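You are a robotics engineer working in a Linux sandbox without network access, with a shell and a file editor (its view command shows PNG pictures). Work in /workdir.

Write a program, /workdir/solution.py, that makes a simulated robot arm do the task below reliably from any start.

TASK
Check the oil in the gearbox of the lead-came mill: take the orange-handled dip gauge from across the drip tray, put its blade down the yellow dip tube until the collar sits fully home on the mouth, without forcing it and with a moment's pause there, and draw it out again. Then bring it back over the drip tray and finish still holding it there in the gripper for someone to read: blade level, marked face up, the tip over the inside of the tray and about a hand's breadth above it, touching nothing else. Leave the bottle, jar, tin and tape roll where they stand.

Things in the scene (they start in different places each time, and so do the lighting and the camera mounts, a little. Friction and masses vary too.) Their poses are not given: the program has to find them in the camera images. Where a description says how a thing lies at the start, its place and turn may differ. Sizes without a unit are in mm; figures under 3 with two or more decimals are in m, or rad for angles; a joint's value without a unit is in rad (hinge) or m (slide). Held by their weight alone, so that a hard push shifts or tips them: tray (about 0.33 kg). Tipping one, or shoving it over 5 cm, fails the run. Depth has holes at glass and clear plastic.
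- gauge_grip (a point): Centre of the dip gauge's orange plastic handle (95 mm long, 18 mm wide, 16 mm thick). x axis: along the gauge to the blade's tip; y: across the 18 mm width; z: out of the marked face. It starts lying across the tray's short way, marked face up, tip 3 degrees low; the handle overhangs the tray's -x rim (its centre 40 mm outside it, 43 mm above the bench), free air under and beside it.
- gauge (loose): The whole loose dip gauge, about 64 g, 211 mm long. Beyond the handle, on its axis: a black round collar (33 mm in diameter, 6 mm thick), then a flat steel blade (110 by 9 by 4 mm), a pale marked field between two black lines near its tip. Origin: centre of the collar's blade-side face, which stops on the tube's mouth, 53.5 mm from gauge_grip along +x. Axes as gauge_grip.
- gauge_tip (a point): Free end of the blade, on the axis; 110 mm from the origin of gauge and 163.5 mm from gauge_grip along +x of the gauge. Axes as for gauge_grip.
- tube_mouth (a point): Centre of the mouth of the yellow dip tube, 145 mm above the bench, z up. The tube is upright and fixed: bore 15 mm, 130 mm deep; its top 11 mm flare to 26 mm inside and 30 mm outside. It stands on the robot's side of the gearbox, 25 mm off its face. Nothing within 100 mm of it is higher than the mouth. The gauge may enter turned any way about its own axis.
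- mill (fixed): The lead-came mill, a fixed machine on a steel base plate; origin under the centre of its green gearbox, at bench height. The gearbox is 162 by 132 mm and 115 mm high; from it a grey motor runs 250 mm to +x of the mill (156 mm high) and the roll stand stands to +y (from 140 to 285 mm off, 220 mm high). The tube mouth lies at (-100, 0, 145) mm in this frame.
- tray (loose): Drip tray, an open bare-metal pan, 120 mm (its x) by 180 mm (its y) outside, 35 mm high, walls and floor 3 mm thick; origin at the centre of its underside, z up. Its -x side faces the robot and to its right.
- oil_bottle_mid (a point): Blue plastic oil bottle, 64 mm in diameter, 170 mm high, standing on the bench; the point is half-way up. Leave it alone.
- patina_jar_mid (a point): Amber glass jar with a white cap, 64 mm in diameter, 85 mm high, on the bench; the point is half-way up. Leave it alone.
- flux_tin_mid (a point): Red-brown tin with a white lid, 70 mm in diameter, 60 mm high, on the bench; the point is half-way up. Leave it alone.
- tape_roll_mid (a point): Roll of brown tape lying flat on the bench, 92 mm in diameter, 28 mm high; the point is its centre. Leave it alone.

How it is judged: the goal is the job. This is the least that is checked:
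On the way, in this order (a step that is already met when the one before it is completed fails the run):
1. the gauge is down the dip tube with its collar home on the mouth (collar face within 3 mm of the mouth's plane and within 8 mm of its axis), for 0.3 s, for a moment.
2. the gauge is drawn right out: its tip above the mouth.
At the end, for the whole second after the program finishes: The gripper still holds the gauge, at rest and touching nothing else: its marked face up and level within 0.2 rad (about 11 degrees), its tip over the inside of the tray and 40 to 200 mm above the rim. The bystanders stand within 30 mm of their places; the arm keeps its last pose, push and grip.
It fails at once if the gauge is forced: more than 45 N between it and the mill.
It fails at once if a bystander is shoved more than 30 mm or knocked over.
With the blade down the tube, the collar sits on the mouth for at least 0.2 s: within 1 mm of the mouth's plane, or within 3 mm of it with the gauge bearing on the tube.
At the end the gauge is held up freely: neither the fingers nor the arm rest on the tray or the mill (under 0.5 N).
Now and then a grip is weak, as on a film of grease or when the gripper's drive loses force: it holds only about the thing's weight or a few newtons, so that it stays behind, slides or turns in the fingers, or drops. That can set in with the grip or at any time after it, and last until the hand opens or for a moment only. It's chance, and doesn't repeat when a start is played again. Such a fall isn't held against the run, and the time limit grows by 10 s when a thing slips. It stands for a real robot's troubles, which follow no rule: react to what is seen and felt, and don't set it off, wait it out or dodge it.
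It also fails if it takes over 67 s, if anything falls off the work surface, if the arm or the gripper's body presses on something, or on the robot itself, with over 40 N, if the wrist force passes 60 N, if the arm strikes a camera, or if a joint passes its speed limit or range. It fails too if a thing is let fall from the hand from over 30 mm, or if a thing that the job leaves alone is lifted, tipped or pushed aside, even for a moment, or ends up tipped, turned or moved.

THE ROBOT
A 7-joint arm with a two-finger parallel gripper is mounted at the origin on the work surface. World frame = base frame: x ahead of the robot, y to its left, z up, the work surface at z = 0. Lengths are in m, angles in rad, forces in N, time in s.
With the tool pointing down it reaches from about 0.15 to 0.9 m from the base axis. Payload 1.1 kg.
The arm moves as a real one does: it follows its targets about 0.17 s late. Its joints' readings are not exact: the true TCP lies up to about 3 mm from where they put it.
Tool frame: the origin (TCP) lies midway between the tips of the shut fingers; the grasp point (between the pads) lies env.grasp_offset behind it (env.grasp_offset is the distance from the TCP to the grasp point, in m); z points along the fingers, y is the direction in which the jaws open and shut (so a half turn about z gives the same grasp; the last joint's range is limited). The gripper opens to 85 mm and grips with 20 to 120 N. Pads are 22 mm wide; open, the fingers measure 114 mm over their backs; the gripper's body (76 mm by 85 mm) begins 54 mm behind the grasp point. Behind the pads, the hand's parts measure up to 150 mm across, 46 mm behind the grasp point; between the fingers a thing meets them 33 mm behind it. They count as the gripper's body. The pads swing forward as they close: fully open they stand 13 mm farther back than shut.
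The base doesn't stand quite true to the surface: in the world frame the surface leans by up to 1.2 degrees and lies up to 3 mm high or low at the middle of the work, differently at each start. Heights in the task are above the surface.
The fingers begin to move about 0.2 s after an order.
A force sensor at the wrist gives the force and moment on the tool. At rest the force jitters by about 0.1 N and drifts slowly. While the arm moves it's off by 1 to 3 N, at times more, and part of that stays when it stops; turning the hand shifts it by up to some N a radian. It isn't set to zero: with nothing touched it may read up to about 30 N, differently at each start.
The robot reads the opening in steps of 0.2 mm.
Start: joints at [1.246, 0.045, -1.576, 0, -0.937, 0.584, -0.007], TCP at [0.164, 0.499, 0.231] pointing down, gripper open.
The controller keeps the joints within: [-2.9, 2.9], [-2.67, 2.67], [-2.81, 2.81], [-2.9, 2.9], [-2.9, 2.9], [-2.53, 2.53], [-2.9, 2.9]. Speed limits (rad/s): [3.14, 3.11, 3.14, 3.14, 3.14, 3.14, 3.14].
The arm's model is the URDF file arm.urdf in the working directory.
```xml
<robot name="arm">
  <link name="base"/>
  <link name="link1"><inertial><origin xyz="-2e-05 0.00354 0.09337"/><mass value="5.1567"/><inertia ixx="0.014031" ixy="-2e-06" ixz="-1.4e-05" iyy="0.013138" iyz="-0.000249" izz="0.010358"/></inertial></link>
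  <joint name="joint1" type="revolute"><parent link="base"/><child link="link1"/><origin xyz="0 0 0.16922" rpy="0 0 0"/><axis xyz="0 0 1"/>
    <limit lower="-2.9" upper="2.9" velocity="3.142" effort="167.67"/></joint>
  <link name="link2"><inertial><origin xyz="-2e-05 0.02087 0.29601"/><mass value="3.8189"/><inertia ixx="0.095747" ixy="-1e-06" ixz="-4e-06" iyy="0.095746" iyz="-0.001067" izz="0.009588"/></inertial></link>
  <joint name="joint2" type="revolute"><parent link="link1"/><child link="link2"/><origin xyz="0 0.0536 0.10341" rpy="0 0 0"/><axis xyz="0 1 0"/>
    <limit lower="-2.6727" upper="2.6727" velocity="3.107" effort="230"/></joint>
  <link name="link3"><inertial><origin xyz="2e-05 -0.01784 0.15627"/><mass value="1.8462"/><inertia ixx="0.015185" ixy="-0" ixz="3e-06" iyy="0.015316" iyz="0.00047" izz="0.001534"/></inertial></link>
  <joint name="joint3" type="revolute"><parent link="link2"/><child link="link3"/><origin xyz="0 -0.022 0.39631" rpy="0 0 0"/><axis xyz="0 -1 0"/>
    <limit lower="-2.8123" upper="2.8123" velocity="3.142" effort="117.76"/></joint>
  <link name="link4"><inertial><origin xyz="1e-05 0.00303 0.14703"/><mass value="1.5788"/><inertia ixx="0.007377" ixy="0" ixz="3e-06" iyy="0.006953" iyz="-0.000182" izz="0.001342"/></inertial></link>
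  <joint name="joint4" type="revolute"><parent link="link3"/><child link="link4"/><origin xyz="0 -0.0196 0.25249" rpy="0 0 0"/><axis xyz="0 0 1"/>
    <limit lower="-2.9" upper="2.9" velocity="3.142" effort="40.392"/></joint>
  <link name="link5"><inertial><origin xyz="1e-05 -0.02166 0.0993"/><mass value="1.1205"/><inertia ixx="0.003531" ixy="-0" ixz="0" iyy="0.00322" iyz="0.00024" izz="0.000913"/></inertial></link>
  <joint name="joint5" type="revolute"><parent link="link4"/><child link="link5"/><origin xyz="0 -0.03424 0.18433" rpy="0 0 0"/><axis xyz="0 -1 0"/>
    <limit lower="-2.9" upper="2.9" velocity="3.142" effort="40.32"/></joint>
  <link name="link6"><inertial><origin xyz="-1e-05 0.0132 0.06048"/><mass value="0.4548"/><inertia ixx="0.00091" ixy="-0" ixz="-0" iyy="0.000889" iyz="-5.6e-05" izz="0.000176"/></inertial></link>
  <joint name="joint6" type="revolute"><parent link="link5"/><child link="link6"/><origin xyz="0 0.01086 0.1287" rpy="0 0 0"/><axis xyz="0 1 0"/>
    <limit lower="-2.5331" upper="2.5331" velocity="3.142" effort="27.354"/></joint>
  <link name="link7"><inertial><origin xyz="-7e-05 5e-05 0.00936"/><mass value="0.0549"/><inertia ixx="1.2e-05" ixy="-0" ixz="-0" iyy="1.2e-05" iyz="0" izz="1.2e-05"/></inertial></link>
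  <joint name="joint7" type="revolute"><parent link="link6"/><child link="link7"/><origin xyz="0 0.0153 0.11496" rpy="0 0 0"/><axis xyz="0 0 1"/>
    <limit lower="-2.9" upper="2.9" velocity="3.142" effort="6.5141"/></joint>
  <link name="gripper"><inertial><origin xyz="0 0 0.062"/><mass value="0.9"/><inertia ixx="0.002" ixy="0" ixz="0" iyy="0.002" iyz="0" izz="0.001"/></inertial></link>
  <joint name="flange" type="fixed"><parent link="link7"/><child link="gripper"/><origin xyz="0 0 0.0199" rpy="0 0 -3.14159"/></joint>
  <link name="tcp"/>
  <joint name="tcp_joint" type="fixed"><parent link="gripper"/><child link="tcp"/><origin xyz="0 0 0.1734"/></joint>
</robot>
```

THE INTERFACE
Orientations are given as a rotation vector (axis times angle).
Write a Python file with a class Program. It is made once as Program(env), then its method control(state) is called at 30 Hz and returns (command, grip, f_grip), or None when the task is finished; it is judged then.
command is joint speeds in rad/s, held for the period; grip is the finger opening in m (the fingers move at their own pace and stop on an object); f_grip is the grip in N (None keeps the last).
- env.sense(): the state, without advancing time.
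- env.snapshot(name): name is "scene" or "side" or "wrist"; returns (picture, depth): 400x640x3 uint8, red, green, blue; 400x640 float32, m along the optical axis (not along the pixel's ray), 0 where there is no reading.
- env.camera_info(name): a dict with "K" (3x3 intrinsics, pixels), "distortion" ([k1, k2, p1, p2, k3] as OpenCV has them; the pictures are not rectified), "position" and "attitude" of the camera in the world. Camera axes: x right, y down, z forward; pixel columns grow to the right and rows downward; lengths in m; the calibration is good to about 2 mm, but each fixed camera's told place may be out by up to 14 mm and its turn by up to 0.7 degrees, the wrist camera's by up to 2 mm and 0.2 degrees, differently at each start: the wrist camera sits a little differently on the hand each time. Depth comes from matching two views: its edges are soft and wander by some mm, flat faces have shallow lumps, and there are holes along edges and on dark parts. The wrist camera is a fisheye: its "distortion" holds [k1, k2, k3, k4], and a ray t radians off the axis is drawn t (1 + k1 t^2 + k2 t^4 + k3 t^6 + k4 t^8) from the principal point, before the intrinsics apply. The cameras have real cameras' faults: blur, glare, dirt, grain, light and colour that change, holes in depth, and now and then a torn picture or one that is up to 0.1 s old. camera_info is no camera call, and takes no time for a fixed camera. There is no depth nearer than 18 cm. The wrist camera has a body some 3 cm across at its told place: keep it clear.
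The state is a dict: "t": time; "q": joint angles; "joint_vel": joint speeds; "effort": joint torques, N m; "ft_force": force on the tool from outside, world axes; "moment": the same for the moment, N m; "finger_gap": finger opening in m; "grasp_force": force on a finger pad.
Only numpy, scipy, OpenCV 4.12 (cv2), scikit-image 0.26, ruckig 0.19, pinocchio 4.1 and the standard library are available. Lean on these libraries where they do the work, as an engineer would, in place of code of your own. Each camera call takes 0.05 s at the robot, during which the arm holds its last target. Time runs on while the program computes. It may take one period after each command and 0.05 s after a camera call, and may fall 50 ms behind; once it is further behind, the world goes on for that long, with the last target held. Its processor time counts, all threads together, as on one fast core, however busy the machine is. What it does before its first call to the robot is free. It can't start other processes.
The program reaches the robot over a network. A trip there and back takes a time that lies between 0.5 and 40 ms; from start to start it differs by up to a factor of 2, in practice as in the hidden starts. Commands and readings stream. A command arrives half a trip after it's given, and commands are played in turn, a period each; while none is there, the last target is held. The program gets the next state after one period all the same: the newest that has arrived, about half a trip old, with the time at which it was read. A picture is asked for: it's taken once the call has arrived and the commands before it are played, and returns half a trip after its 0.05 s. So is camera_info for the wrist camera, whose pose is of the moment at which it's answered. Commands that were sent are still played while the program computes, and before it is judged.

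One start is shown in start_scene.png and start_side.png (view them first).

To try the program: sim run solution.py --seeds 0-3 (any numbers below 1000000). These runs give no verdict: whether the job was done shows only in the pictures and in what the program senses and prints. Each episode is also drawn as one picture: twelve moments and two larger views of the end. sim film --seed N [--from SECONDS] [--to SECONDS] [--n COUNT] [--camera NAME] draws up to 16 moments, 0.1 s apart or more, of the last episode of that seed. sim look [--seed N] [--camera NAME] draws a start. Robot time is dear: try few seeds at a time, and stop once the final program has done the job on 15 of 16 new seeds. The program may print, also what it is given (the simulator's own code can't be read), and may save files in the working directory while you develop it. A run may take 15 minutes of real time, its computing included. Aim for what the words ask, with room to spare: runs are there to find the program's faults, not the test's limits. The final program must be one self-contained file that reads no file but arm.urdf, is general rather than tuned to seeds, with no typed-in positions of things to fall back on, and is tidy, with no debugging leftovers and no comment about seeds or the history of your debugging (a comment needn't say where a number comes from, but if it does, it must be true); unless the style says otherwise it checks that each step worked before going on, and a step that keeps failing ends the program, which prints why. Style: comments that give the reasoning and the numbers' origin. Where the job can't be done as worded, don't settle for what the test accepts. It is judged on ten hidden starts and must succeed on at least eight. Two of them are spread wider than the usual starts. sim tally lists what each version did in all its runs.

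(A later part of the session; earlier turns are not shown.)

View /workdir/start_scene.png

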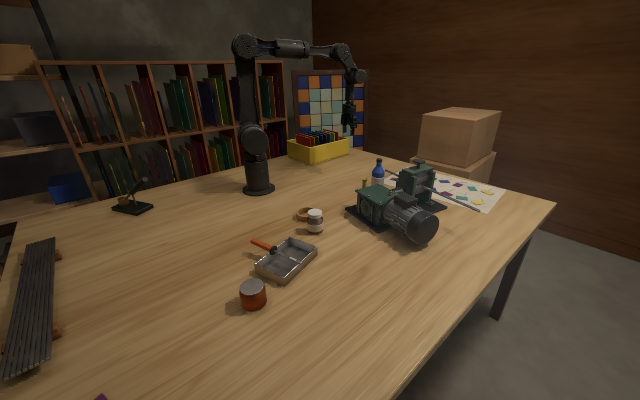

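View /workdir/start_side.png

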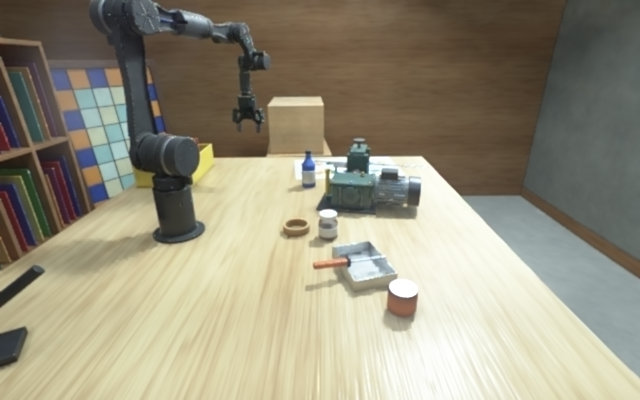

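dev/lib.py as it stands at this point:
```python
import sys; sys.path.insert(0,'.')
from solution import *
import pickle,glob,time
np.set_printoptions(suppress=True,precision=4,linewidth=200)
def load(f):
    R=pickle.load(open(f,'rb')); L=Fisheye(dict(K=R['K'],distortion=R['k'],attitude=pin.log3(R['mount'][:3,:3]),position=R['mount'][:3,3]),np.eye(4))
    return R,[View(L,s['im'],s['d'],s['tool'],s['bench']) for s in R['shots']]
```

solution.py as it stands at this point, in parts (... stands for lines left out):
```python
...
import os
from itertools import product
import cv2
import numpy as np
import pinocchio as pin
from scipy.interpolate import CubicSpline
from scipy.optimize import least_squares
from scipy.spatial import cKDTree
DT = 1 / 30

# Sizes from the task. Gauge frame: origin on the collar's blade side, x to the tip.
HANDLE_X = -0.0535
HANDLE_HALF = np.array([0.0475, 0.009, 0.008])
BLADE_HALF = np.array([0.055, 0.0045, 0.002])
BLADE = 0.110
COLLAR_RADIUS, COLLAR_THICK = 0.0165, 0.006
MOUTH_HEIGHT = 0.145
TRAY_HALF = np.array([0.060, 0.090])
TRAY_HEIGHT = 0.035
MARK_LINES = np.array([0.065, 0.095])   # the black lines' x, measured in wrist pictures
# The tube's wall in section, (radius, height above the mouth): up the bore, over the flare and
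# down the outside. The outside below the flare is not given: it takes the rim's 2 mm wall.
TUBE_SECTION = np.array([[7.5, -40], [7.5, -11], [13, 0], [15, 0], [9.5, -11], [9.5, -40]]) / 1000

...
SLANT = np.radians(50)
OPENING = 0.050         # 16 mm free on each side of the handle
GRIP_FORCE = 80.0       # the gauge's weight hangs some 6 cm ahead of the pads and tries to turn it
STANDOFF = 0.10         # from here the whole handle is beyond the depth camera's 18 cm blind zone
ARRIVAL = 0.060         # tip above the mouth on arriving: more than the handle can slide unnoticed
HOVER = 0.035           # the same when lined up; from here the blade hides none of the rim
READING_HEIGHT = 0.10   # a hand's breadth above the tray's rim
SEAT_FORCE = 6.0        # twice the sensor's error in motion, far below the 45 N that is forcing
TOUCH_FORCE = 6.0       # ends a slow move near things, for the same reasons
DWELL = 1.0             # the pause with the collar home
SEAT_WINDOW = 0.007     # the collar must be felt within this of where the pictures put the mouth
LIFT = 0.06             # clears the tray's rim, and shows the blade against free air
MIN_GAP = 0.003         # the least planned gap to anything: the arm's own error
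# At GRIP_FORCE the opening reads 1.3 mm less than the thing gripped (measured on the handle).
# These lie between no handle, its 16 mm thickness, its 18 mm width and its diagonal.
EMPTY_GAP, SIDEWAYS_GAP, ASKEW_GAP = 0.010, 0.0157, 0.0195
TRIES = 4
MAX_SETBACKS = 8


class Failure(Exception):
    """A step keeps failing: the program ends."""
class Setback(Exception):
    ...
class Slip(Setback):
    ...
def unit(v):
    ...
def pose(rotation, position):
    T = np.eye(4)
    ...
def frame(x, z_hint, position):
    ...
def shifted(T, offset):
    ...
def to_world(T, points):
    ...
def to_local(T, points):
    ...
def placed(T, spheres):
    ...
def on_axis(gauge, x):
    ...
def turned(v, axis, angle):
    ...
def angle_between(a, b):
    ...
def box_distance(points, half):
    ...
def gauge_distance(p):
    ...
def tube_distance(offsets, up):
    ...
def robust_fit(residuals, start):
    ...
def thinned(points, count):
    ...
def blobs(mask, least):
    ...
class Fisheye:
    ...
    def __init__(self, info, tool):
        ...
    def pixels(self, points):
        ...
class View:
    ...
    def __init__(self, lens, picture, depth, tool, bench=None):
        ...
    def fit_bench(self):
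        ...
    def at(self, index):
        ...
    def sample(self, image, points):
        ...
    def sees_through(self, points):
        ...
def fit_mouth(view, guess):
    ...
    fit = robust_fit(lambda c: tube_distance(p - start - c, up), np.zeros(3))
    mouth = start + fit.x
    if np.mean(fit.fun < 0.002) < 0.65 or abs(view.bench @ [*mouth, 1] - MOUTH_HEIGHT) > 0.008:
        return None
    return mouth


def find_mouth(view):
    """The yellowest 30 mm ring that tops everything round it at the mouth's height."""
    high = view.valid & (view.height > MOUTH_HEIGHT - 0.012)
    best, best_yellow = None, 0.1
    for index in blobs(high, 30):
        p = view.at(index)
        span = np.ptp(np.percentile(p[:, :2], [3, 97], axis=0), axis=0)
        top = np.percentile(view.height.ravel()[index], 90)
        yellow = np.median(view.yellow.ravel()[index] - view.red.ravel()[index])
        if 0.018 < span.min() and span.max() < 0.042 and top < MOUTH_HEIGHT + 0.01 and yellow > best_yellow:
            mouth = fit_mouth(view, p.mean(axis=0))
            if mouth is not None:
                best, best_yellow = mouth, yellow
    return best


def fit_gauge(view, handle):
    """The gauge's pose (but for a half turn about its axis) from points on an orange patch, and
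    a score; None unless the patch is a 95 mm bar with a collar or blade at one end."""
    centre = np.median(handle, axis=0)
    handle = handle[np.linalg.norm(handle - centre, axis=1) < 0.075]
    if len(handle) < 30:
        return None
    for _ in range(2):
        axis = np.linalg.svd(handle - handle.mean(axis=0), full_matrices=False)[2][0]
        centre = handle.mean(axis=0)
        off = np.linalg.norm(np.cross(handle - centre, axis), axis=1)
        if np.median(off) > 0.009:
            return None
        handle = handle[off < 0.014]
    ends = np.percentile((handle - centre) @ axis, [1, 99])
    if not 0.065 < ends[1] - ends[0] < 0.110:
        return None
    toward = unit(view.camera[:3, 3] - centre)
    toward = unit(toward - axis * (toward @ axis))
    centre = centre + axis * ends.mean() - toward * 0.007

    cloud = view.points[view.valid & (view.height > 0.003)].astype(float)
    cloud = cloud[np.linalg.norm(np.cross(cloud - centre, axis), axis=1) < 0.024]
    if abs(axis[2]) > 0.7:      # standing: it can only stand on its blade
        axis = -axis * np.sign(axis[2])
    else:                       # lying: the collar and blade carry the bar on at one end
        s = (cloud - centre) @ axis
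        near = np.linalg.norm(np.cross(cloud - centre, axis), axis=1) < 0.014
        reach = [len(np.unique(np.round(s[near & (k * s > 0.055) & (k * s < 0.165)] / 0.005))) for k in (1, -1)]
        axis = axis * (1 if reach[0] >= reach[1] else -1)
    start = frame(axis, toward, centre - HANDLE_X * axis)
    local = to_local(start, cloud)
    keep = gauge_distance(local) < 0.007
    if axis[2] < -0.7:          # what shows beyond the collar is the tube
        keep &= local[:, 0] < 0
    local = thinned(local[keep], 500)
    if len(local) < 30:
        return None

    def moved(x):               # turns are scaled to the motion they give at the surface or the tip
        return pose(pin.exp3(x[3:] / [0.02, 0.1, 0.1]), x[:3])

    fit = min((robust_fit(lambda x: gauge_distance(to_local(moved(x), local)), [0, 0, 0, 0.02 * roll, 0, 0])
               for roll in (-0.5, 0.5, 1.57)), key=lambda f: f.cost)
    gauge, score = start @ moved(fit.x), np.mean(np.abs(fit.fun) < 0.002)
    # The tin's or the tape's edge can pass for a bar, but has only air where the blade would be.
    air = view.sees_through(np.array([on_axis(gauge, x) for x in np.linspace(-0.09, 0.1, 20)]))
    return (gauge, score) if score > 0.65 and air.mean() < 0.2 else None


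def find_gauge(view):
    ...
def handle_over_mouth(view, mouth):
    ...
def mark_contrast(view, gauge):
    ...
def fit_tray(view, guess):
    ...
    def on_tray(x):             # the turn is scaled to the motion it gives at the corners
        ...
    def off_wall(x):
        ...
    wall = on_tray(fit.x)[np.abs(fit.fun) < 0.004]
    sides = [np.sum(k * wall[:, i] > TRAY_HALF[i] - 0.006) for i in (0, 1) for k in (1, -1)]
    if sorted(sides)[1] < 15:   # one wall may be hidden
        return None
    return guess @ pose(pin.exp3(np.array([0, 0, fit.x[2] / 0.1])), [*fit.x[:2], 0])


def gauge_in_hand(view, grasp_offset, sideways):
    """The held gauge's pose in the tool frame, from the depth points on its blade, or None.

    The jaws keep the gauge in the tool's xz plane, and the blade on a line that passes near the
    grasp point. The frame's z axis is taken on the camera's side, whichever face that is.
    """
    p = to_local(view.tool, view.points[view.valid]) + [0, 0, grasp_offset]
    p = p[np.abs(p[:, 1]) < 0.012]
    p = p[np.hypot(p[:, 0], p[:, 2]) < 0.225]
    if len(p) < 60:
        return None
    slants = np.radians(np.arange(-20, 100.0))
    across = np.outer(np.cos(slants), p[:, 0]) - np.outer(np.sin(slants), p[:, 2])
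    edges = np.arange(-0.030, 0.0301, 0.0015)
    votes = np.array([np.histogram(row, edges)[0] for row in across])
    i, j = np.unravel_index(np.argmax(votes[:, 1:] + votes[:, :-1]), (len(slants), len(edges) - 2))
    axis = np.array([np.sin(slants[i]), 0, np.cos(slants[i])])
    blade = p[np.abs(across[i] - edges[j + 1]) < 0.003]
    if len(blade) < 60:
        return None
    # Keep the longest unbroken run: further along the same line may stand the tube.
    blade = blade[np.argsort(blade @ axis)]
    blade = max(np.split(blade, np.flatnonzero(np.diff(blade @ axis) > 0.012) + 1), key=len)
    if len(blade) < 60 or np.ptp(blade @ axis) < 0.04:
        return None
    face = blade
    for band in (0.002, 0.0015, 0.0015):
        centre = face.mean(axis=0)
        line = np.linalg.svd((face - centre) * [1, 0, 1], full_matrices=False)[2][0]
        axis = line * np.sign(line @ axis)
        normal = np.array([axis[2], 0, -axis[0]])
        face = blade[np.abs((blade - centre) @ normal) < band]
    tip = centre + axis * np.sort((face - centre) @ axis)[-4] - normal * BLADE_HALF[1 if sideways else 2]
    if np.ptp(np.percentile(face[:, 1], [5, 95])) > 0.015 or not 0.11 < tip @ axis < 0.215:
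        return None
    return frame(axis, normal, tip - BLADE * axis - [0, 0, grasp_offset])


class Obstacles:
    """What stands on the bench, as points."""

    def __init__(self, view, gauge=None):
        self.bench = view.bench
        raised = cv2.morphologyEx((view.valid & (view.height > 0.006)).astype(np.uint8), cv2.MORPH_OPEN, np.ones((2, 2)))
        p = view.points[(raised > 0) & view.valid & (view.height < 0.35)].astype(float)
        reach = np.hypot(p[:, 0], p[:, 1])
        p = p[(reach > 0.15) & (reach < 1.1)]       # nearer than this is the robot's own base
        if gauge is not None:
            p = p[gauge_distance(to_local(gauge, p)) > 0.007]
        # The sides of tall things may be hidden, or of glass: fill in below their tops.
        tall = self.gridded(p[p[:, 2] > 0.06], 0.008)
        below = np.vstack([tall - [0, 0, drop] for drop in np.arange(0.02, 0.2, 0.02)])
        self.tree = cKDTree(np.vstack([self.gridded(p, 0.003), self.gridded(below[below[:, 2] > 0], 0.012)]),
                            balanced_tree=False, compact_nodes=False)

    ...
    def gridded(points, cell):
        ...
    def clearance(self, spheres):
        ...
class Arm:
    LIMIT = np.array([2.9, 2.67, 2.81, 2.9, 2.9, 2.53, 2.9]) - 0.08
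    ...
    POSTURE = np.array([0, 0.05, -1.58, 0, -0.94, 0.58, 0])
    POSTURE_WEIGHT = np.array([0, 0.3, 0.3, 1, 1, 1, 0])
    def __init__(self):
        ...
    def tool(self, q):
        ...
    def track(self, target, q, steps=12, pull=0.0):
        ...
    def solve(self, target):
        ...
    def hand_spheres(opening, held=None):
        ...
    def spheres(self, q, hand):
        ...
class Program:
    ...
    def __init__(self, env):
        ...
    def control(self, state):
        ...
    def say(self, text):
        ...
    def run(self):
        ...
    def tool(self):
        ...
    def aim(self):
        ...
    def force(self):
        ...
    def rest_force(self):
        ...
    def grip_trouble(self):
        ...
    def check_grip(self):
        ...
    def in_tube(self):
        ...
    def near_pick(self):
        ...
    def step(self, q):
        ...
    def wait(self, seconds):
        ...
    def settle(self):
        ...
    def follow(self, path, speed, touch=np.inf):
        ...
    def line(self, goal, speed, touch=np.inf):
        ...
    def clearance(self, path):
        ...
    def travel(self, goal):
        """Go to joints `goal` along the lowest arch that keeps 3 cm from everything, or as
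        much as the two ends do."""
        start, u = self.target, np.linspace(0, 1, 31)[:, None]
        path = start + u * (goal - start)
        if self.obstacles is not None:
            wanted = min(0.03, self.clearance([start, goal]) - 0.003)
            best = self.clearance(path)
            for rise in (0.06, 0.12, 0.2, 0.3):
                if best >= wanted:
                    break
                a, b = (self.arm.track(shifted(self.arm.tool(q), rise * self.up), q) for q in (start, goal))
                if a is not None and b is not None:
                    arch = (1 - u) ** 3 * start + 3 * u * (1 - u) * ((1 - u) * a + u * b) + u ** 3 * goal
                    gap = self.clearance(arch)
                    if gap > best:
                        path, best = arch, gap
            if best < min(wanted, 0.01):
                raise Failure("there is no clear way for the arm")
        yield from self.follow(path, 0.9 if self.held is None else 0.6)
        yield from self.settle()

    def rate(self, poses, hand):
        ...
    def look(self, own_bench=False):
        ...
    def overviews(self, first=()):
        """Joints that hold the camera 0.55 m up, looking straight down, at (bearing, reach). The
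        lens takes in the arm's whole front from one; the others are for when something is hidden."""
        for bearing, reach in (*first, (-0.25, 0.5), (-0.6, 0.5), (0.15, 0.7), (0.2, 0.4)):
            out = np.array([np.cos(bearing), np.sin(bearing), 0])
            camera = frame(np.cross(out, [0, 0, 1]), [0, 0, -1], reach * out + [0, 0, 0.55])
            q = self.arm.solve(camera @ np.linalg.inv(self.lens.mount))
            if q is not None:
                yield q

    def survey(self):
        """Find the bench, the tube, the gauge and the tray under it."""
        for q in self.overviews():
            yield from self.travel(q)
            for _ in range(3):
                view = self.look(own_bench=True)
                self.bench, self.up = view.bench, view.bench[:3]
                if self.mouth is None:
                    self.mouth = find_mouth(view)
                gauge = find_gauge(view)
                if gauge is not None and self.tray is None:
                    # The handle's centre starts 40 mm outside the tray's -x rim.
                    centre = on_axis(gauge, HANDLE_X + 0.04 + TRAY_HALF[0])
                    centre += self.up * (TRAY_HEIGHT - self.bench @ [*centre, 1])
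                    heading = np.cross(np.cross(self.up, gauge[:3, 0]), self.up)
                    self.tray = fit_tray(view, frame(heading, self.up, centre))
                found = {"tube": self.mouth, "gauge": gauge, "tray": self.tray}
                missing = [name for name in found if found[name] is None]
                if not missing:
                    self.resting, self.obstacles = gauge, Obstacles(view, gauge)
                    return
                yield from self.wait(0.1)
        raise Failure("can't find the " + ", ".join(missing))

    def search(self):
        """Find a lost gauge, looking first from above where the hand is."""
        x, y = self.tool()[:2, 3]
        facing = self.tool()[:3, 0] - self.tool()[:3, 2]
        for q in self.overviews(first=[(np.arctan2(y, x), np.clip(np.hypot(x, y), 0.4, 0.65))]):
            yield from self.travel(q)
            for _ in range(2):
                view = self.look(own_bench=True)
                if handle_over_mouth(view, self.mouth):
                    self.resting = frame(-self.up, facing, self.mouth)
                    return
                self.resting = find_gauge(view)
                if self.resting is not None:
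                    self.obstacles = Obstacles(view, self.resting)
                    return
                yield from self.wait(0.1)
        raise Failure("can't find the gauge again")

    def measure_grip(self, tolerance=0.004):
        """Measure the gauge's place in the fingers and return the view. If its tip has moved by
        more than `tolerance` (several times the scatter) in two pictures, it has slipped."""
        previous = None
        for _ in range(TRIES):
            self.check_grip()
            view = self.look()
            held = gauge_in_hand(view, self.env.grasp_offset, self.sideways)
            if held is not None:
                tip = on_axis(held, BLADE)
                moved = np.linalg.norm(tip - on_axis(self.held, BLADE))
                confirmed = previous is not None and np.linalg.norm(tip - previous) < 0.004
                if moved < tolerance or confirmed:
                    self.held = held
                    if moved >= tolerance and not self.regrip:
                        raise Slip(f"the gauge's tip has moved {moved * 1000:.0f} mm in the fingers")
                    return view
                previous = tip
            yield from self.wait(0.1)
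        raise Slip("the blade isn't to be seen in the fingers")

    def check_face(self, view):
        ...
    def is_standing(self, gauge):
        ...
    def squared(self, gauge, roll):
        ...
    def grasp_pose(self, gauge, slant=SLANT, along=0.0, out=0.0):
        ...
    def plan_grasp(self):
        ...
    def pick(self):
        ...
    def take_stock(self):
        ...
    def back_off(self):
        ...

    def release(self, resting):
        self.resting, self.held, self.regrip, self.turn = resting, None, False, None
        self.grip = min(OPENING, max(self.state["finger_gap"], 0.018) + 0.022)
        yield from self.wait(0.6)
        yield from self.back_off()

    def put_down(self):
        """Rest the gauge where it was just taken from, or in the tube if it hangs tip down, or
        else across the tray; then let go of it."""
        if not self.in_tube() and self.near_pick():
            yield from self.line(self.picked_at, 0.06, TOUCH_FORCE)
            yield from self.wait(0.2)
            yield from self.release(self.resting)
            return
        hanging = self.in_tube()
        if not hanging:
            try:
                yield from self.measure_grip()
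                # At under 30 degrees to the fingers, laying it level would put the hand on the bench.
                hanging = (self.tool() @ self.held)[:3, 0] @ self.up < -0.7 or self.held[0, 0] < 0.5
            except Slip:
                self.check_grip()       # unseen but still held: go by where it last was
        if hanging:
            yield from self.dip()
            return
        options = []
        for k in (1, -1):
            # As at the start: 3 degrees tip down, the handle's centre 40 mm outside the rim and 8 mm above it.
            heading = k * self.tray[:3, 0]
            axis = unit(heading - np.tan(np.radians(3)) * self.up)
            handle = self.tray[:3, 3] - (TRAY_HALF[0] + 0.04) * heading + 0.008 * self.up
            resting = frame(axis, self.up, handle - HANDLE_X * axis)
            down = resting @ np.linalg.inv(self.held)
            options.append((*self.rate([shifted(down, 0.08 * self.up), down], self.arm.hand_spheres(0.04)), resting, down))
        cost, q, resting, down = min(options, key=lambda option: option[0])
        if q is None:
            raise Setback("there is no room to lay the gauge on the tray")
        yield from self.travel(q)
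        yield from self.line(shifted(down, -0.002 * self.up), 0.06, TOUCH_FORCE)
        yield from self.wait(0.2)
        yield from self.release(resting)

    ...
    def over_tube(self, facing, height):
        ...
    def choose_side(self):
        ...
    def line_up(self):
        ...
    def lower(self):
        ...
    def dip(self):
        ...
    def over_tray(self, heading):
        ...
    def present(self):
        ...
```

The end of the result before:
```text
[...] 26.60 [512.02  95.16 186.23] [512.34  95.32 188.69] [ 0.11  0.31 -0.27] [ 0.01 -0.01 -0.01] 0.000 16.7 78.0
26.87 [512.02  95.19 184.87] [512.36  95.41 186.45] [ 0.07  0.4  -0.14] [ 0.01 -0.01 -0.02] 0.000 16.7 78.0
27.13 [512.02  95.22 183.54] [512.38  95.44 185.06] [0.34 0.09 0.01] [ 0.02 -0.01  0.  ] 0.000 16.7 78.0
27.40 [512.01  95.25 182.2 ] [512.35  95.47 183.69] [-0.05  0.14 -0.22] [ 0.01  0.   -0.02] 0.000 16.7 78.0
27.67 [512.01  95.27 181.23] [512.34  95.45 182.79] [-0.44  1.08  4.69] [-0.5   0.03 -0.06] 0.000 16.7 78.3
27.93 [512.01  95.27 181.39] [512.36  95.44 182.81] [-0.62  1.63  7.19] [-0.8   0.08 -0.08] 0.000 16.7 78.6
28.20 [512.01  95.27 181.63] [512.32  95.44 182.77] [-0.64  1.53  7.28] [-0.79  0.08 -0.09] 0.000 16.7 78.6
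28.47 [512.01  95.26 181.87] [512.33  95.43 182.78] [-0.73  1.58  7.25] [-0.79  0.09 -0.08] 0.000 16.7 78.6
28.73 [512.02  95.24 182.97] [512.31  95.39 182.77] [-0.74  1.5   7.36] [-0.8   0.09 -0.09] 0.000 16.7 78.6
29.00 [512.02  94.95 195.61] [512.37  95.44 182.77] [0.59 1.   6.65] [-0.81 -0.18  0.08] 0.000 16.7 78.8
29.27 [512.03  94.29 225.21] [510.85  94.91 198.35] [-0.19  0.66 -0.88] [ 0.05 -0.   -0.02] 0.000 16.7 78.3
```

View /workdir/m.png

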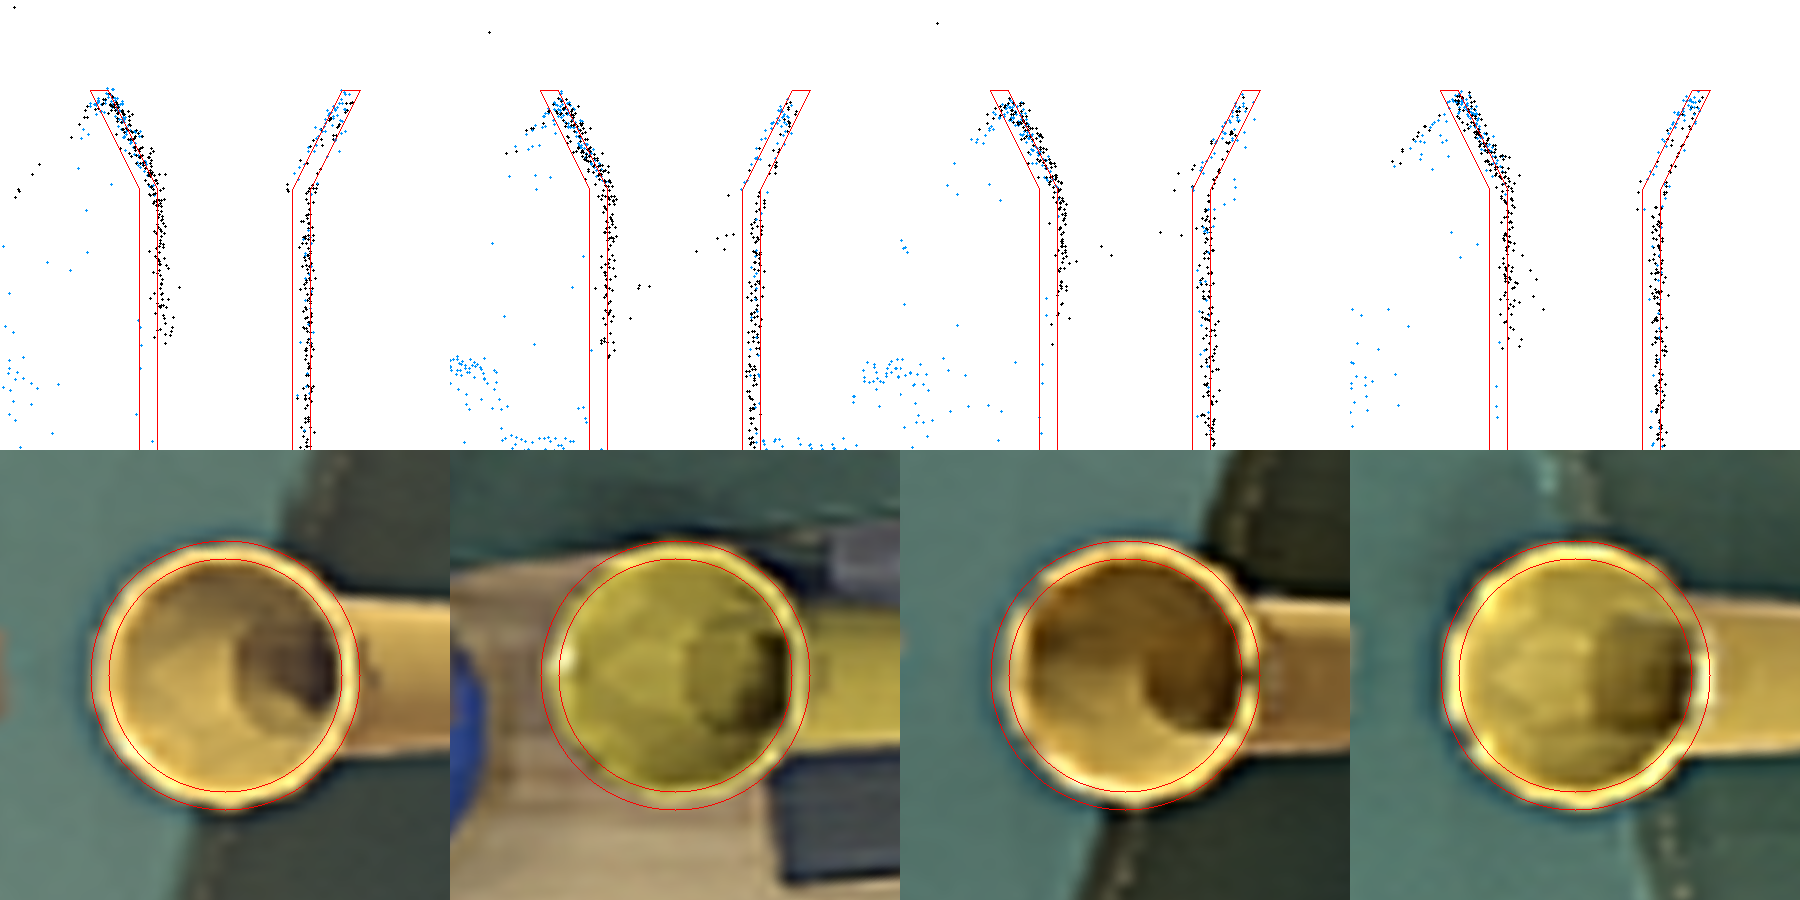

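```bash
cd /workdir; cat > dev/ed.py <<'E'
s=open('solution.py').read()
def rep(a,b):
    global s
    assert s.count(a)==1,a
    s=s.replace(a,b)
def between(a,b,new):
    global s
    i=s.index(a); j=s.index(b,i); s=s[:i]+new+s[j:]
def save(): open('solution.py','w').write(s)
E
cat > dev/e2.py <<'EOF'
exec(open('dev/ed.py').read())
between('def find_mouth','def fit_gauge','''def find_mouth(view):
    """The mouth is a 30 mm ring at a known height that tops everything round it, next to the
    gearbox's flat top. Glare can wash its colour out, so that only decides between candidates."""
    lid = view.points[view.valid & (np.abs(view.height - GEARBOX_HEIGHT) < 0.006)][:, :2]
    best, best_yellow = None, -np.inf
    for index in blobs(view.valid & (view.height > MOUTH_HEIGHT - 0.012), 25):
        p = view.at(index)
        span = np.ptp(np.percentile(p[:, :2], [3, 97], axis=0), axis=0)
        top = np.percentile(view.height.ravel()[index], 90)
        yellow = np.median(view.yellow.ravel()[index])
        if not (0.018 < span.min() and span.max() < 0.042 and top < MOUTH_HEIGHT + 0.01 and yellow > best_yellow):
            continue
        # The gearbox covers some 90 square centimetres within 100 mm of the tube.
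        beside = lid[np.linalg.norm(lid - p[:, :2].mean(axis=0), axis=1) < 0.1]
        if len(np.unique(np.round(beside / 0.01), axis=0)) > 40:
            mouth = fit_mouth(view, p.mean(axis=0))
            if mouth is not None:
                best, best_yellow = mouth, yellow
    return best


''')
rep('MOUTH_HEIGHT = 0.145\n','MOUTH_HEIGHT, GEARBOX_HEIGHT = 0.145, 0.115\n')
rep('''    if len(handle) < 30:
        return None
    for _''','''    if len(handle) < 30 or centre[0] < 0 or np.hypot(*centre[:2]) > 0.95:       # not in the arm's front
        return None
    for _''')
rep('''    air = view.sees_through(np.array([on_axis(gauge, x) for x in np.linspace(-0.09, 0.1, 20)]))
    return (gauge, score) if score > 0.65 and air.mean() < 0.2 else None
''','''    # The tube can too, but its blade would be inside the bench.
    spine = np.array([on_axis(gauge, x) for x in np.linspace(-0.09, 0.1, 20)])
    possible = view.sees_through(spine).mean() < 0.2 and (spine @ view.bench[:3] + view.bench[3]).min() > -0.008
    return (gauge, score) if possible and score > 0.65 else None
''')
rep('''    tip = centre + axis * np.sort((face - centre) @ axis)[-4] - normal * BLADE_HALF[1 if sideways else 2]
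''','''    # The depth's soft edge takes about 2 mm off the tip (compared with where the collar is felt).
    tip = centre + axis * (np.sort((face - centre) @ axis)[-4] + 0.002) - normal * BLADE_HALF[1 if sideways else 2]
''')
between('    """What stands on the bench, as points."""','        # The sides of tall','''    """What stands on the bench, as points, leaving out the gauge. The fingers hide part of every
    view, so whatever earlier views showed above the tray's height is kept."""

    def __init__(self, view, gauge, earlier):
        self.bench = view.bench
        raised = (view.valid & (view.height > 0.006) & (view.height < 0.35)).astype(np.uint8)
        raised = cv2.morphologyEx(raised, cv2.MORPH_OPEN, np.ones((2, 2))) & view.valid
        old = np.empty((0, 3)) if earlier is None else earlier.upper
        if gauge is not None:
            # Two more pixels all round take the stray depth points at its edges with it.
            own = np.zeros_like(raised)
            own[raised > 0] = gauge_distance(to_local(gauge, view.points[raised > 0])) < 0.004
            raised[cv2.dilate(own, np.ones((5, 5))) > 0] = 0
            old = old[gauge_distance(to_local(gauge, old)) > 0.02]
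        p = view.points[raised > 0].astype(float)
        reach = np.hypot(p[:, 0], p[:, 1])
        p = np.vstack([old, p[(reach > 0.15) & (reach < 1.1)]])      # nearer is the robot's own base
        self.upper = self.gridded(p[p @ self.bench[:3] + self.bench[3] > TRAY_HEIGHT + 0.008], 0.005)
''')
rep('''        tall = self.gridded(p[p[:, 2] > 0.06], 0.008)
''','''        tall = self.gridded(self.upper, 0.008)
''')
rep('''for bearing, reach in (*first, (-0.25, 0.5), (-0.6, 0.5), (0.15, 0.7), (0.2, 0.4)):''','''for bearing, reach in (*first, (0.15, 0.42), (-0.6, 0.45), (-0.2, 0.36), (0.15, 0.7), (-0.5, 0.7)):''')
rep('''straight down, at (bearing, reach). The
        lens takes in the arm's whole front from one; the others are for when something is hidden."""''','''straight down, at (bearing, reach). Two
        cover the arm's front; the others are for when something is hidden from those."""''')
between('        """Find the bench, the tube, the gauge and the tray under it."""','    def search','''        """Find the bench, the tube, the gauge and the tray under it, and map what stands about."""
        view = self.look(own_bench=True)
        self.up, self.obstacles = view.bench[:3], Obstacles(view, None, None)
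        for stop, q in enumerate(self.overviews()):
            yield from self.travel(q)
            for _ in range(1 if stop == 0 else 2):
                view = self.look(own_bench=True)
                if self.mouth is None:
                    self.mouth = find_mouth(view)
                if stop > 0 and self.tray is None:
                    self.resting = find_gauge(view)
                    self.tray = None if self.resting is None else tray_under(view, self.resting)
                found = {"tube": self.mouth, "gauge": self.resting, "tray": self.tray}
                missing = [name for name in found if found[name] is None]
                if not missing:
                    break
            self.bench, self.up = view.bench, view.bench[:3]
            self.obstacles = Obstacles(view, self.resting, self.obstacles)
            if not missing:
                return
        raise Failure("can't find the " + ", ".join(missing))

''')
rep('def gauge_in_hand','''def tray_under(view, gauge):
    """The tray's pose at the start, when the handle's centre lies 40 mm outside its -x rim."""
    up = view.bench[:3]
    centre = on_axis(gauge, HANDLE_X + 0.04 + TRAY_HALF[0])
    centre += up * (TRAY_HEIGHT - view.bench @ [*centre, 1])
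    return fit_tray(view, frame(np.cross(np.cross(up, gauge[:3, 0]), up), up, centre))


def gauge_in_hand''')
rep('np.clip(np.hypot(x, y), 0.4, 0.65)','np.clip(np.hypot(x, y) - 0.05, 0.36, 0.65)')
rep('Obstacles(view, self.resting)\n','Obstacles(view, self.resting, self.obstacles)\n')
rep('''        if self.obstacles is not None:
            wanted = min(0.03, self.clearance([start, goal]) - 0.003)
            best = self.clearance(path)
            for rise in (0.06, 0.12, 0.2, 0.3):
                if best >= wanted:
                    break
                a, b = (self.arm.track(shifted(self.arm.tool(q), rise * self.up), q) for q in (start, goal))
                if a is not None and b is not None:
                    arch = (1 - u) ** 3 * start + 3 * u * (1 - u) * ((1 - u) * a + u * b) + u ** 3 * goal
                    gap = self.clearance(arch)
                    if gap > best:
                        path, best = arch, gap
            if best < min(wanted, 0.01):
                raise Failure("there is no clear way for the arm")
''','''        wanted, best = min(0.03, self.clearance([start, goal]) - 0.003), self.clearance(path)
        for rise in (0.06, 0.12, 0.2, 0.3):
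            if best >= wanted:
                break
            a, b = (self.arm.track(shifted(self.arm.tool(q), rise * self.up), q) for q in (start, goal))
            if a is not None and b is not None:
                arch = (1 - u) ** 3 * start + 3 * u * (1 - u) * ((1 - u) * a + u * b) + u ** 3 * goal
                gap = self.clearance(arch)
                if gap > best:
                    path, best = arch, gap
        if best < min(wanted, 0.01):
            raise Failure("there is no clear way for the arm")
''')
rep('''        more than `tolerance` (several times the scatter) in two pictures, it has slipped."""''','''        more than `tolerance` in two pictures, it has slipped. The scatter is under 1 mm across
        the blade but up to 3 mm along it, so that direction counts half."""''')
rep('''                moved = np.linalg.norm(tip - on_axis(self.held, BLADE))
''','''                moved = np.linalg.norm((to_local(self.held, tip) - [BLADE, 0, 0]) * [0.5, 1, 1])
''')
rep('''f"the gauge's tip has moved {moved * 1000:.0f} mm in the fingers"''','"the gauge has moved in the fingers"')
rep('''# At GRIP_FORCE the opening reads 1.3 mm less than the thing gripped (measured on the handle).''','''# At GRIP_FORCE the opening reads 0.5 to 1.7 mm less than the thing gripped (measured on the handle).''')
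rep('0.010, 0.0157, 0.0195','0.010, 0.016, 0.019')
rep('TOUCH_FORCE = 6.0 ','TOUCH_FORCE = 5.0 ')
rep('''            yield from self.line(self.picked_at, 0.06, TOUCH_FORCE)
            yield from self.wait(0.2)
            yield from self.release(self.resting)
''','''            yield from self.lay(self.picked_at, self.resting)
''')
rep('''        yield from self.line(shifted(down, -0.002 * self.up), 0.06, TOUCH_FORCE)
        yield from self.wait(0.2)
        yield from self.release(resting)
''','''        yield from self.lay(shifted(down, -0.002 * self.up), resting)
''')
rep('''    def put_down(self):''','''    def lay(self, down, resting):
        """Lower the tool to `down`, or until the gauge bears on something, and let go. A touch
        counts only if it is still felt at rest, since the sensor errs in motion."""
        zero = yield from self.rest_force()
        for _ in range(TRIES):
            arrived = yield from self.line(down, 0.04, TOUCH_FORCE)
            yield from self.wait(0.3)
            if arrived or (self.force() - zero) @ self.up > TOUCH_FORCE / 2:
                break
        yield from self.release(resting)

    def put_down(self):''')
rep('shifted(down, 0.08 * self.up), down]','shifted(down, LIFT * self.up), down]')
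save()
EOF
python dev/e2.py; cat > dev/t3.py <<'E'
from lib import *
for f in sorted(glob.glob('dev/data/run*')):
  R,V=load(f)
  for i,(s,v) in enumerate(zip(R['shots'],V)):
    if s['held'] is None:
        g=find_gauge(v); m=find_mouth(v); print(f[-8:],i,None if g is None else g[:3,3],m)
E
python dev/t3.py
```

```text
3128.pkl 0 [ 0.5659 -0.2651  0.0418] [0.5645 0.1136 0.1517]
3128.pkl 1 [ 0.5663 -0.2694  0.0433] [0.5665 0.1097 0.1497]
3129.pkl 0 [ 0.5759 -0.2987  0.0384] [0.6031 0.1351 0.1429]
3129.pkl 1 [ 0.5745 -0.3008  0.0412] None
5309.pkl 0 [ 0.5357 -0.2348  0.0374] [0.5667 0.1153 0.1478]
5309.pkl 1 [ 0.5358 -0.2345  0.0374] [0.5665 0.1153 0.1475]
5309.pkl 2 [ 0.5366 -0.2342  0.0375] [0.5661 0.1149 0.1478]
5309.pkl 3 [ 0.5373 -0.2351  0.0383] [0.5671 0.1131 0.1486]
5309.pkl 4 [ 0.5383 -0.235   0.0382] [0.5672 0.1125 0.1496]
5309.pkl 5 [ 0.5371 -0.2349  0.038 ] [0.5671 0.1132 0.1502]
5309.pkl 6 None [0.5672 0.1163 0.1464]
5309.pkl 7 None [0.5672 0.1164 0.1457]
5309.pkl 8 None [0.5662 0.115  0.1467]
5309.pkl 9 None None
5309.pkl 10 None None
5309.pkl 11 None None
5309.pkl 12 None None
5309.pkl 13 None None
5309.pkl 14 [ 0.5345 -0.2356  0.0347] [0.565  0.1151 0.1441]
5309.pkl 15 [ 0.5366 -0.2378  0.0392] None
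5317.pkl 0 [ 0.4505 -0.2831  0.0347] [0.5163 0.1083 0.1452]
5317.pkl 1 [ 0.4516 -0.2843  0.0377] [0.5172 0.1063 0.1487]
5317.pkl 2 [ 0.4543 -0.2862  0.0374] None
5310.pkl 0 [ 0.526  -0.2514  0.0382] [0.6012 0.0954 0.1471]
5310.pkl 1 [ 0.5264 -0.2559  0.0409] None
5313.pkl 0 [ 0.5329 -0.3613  0.0411] [0.5799 0.2585 0.1468]
5313.pkl 1 [ 0.5325 -0.3633  0.0456] None
```

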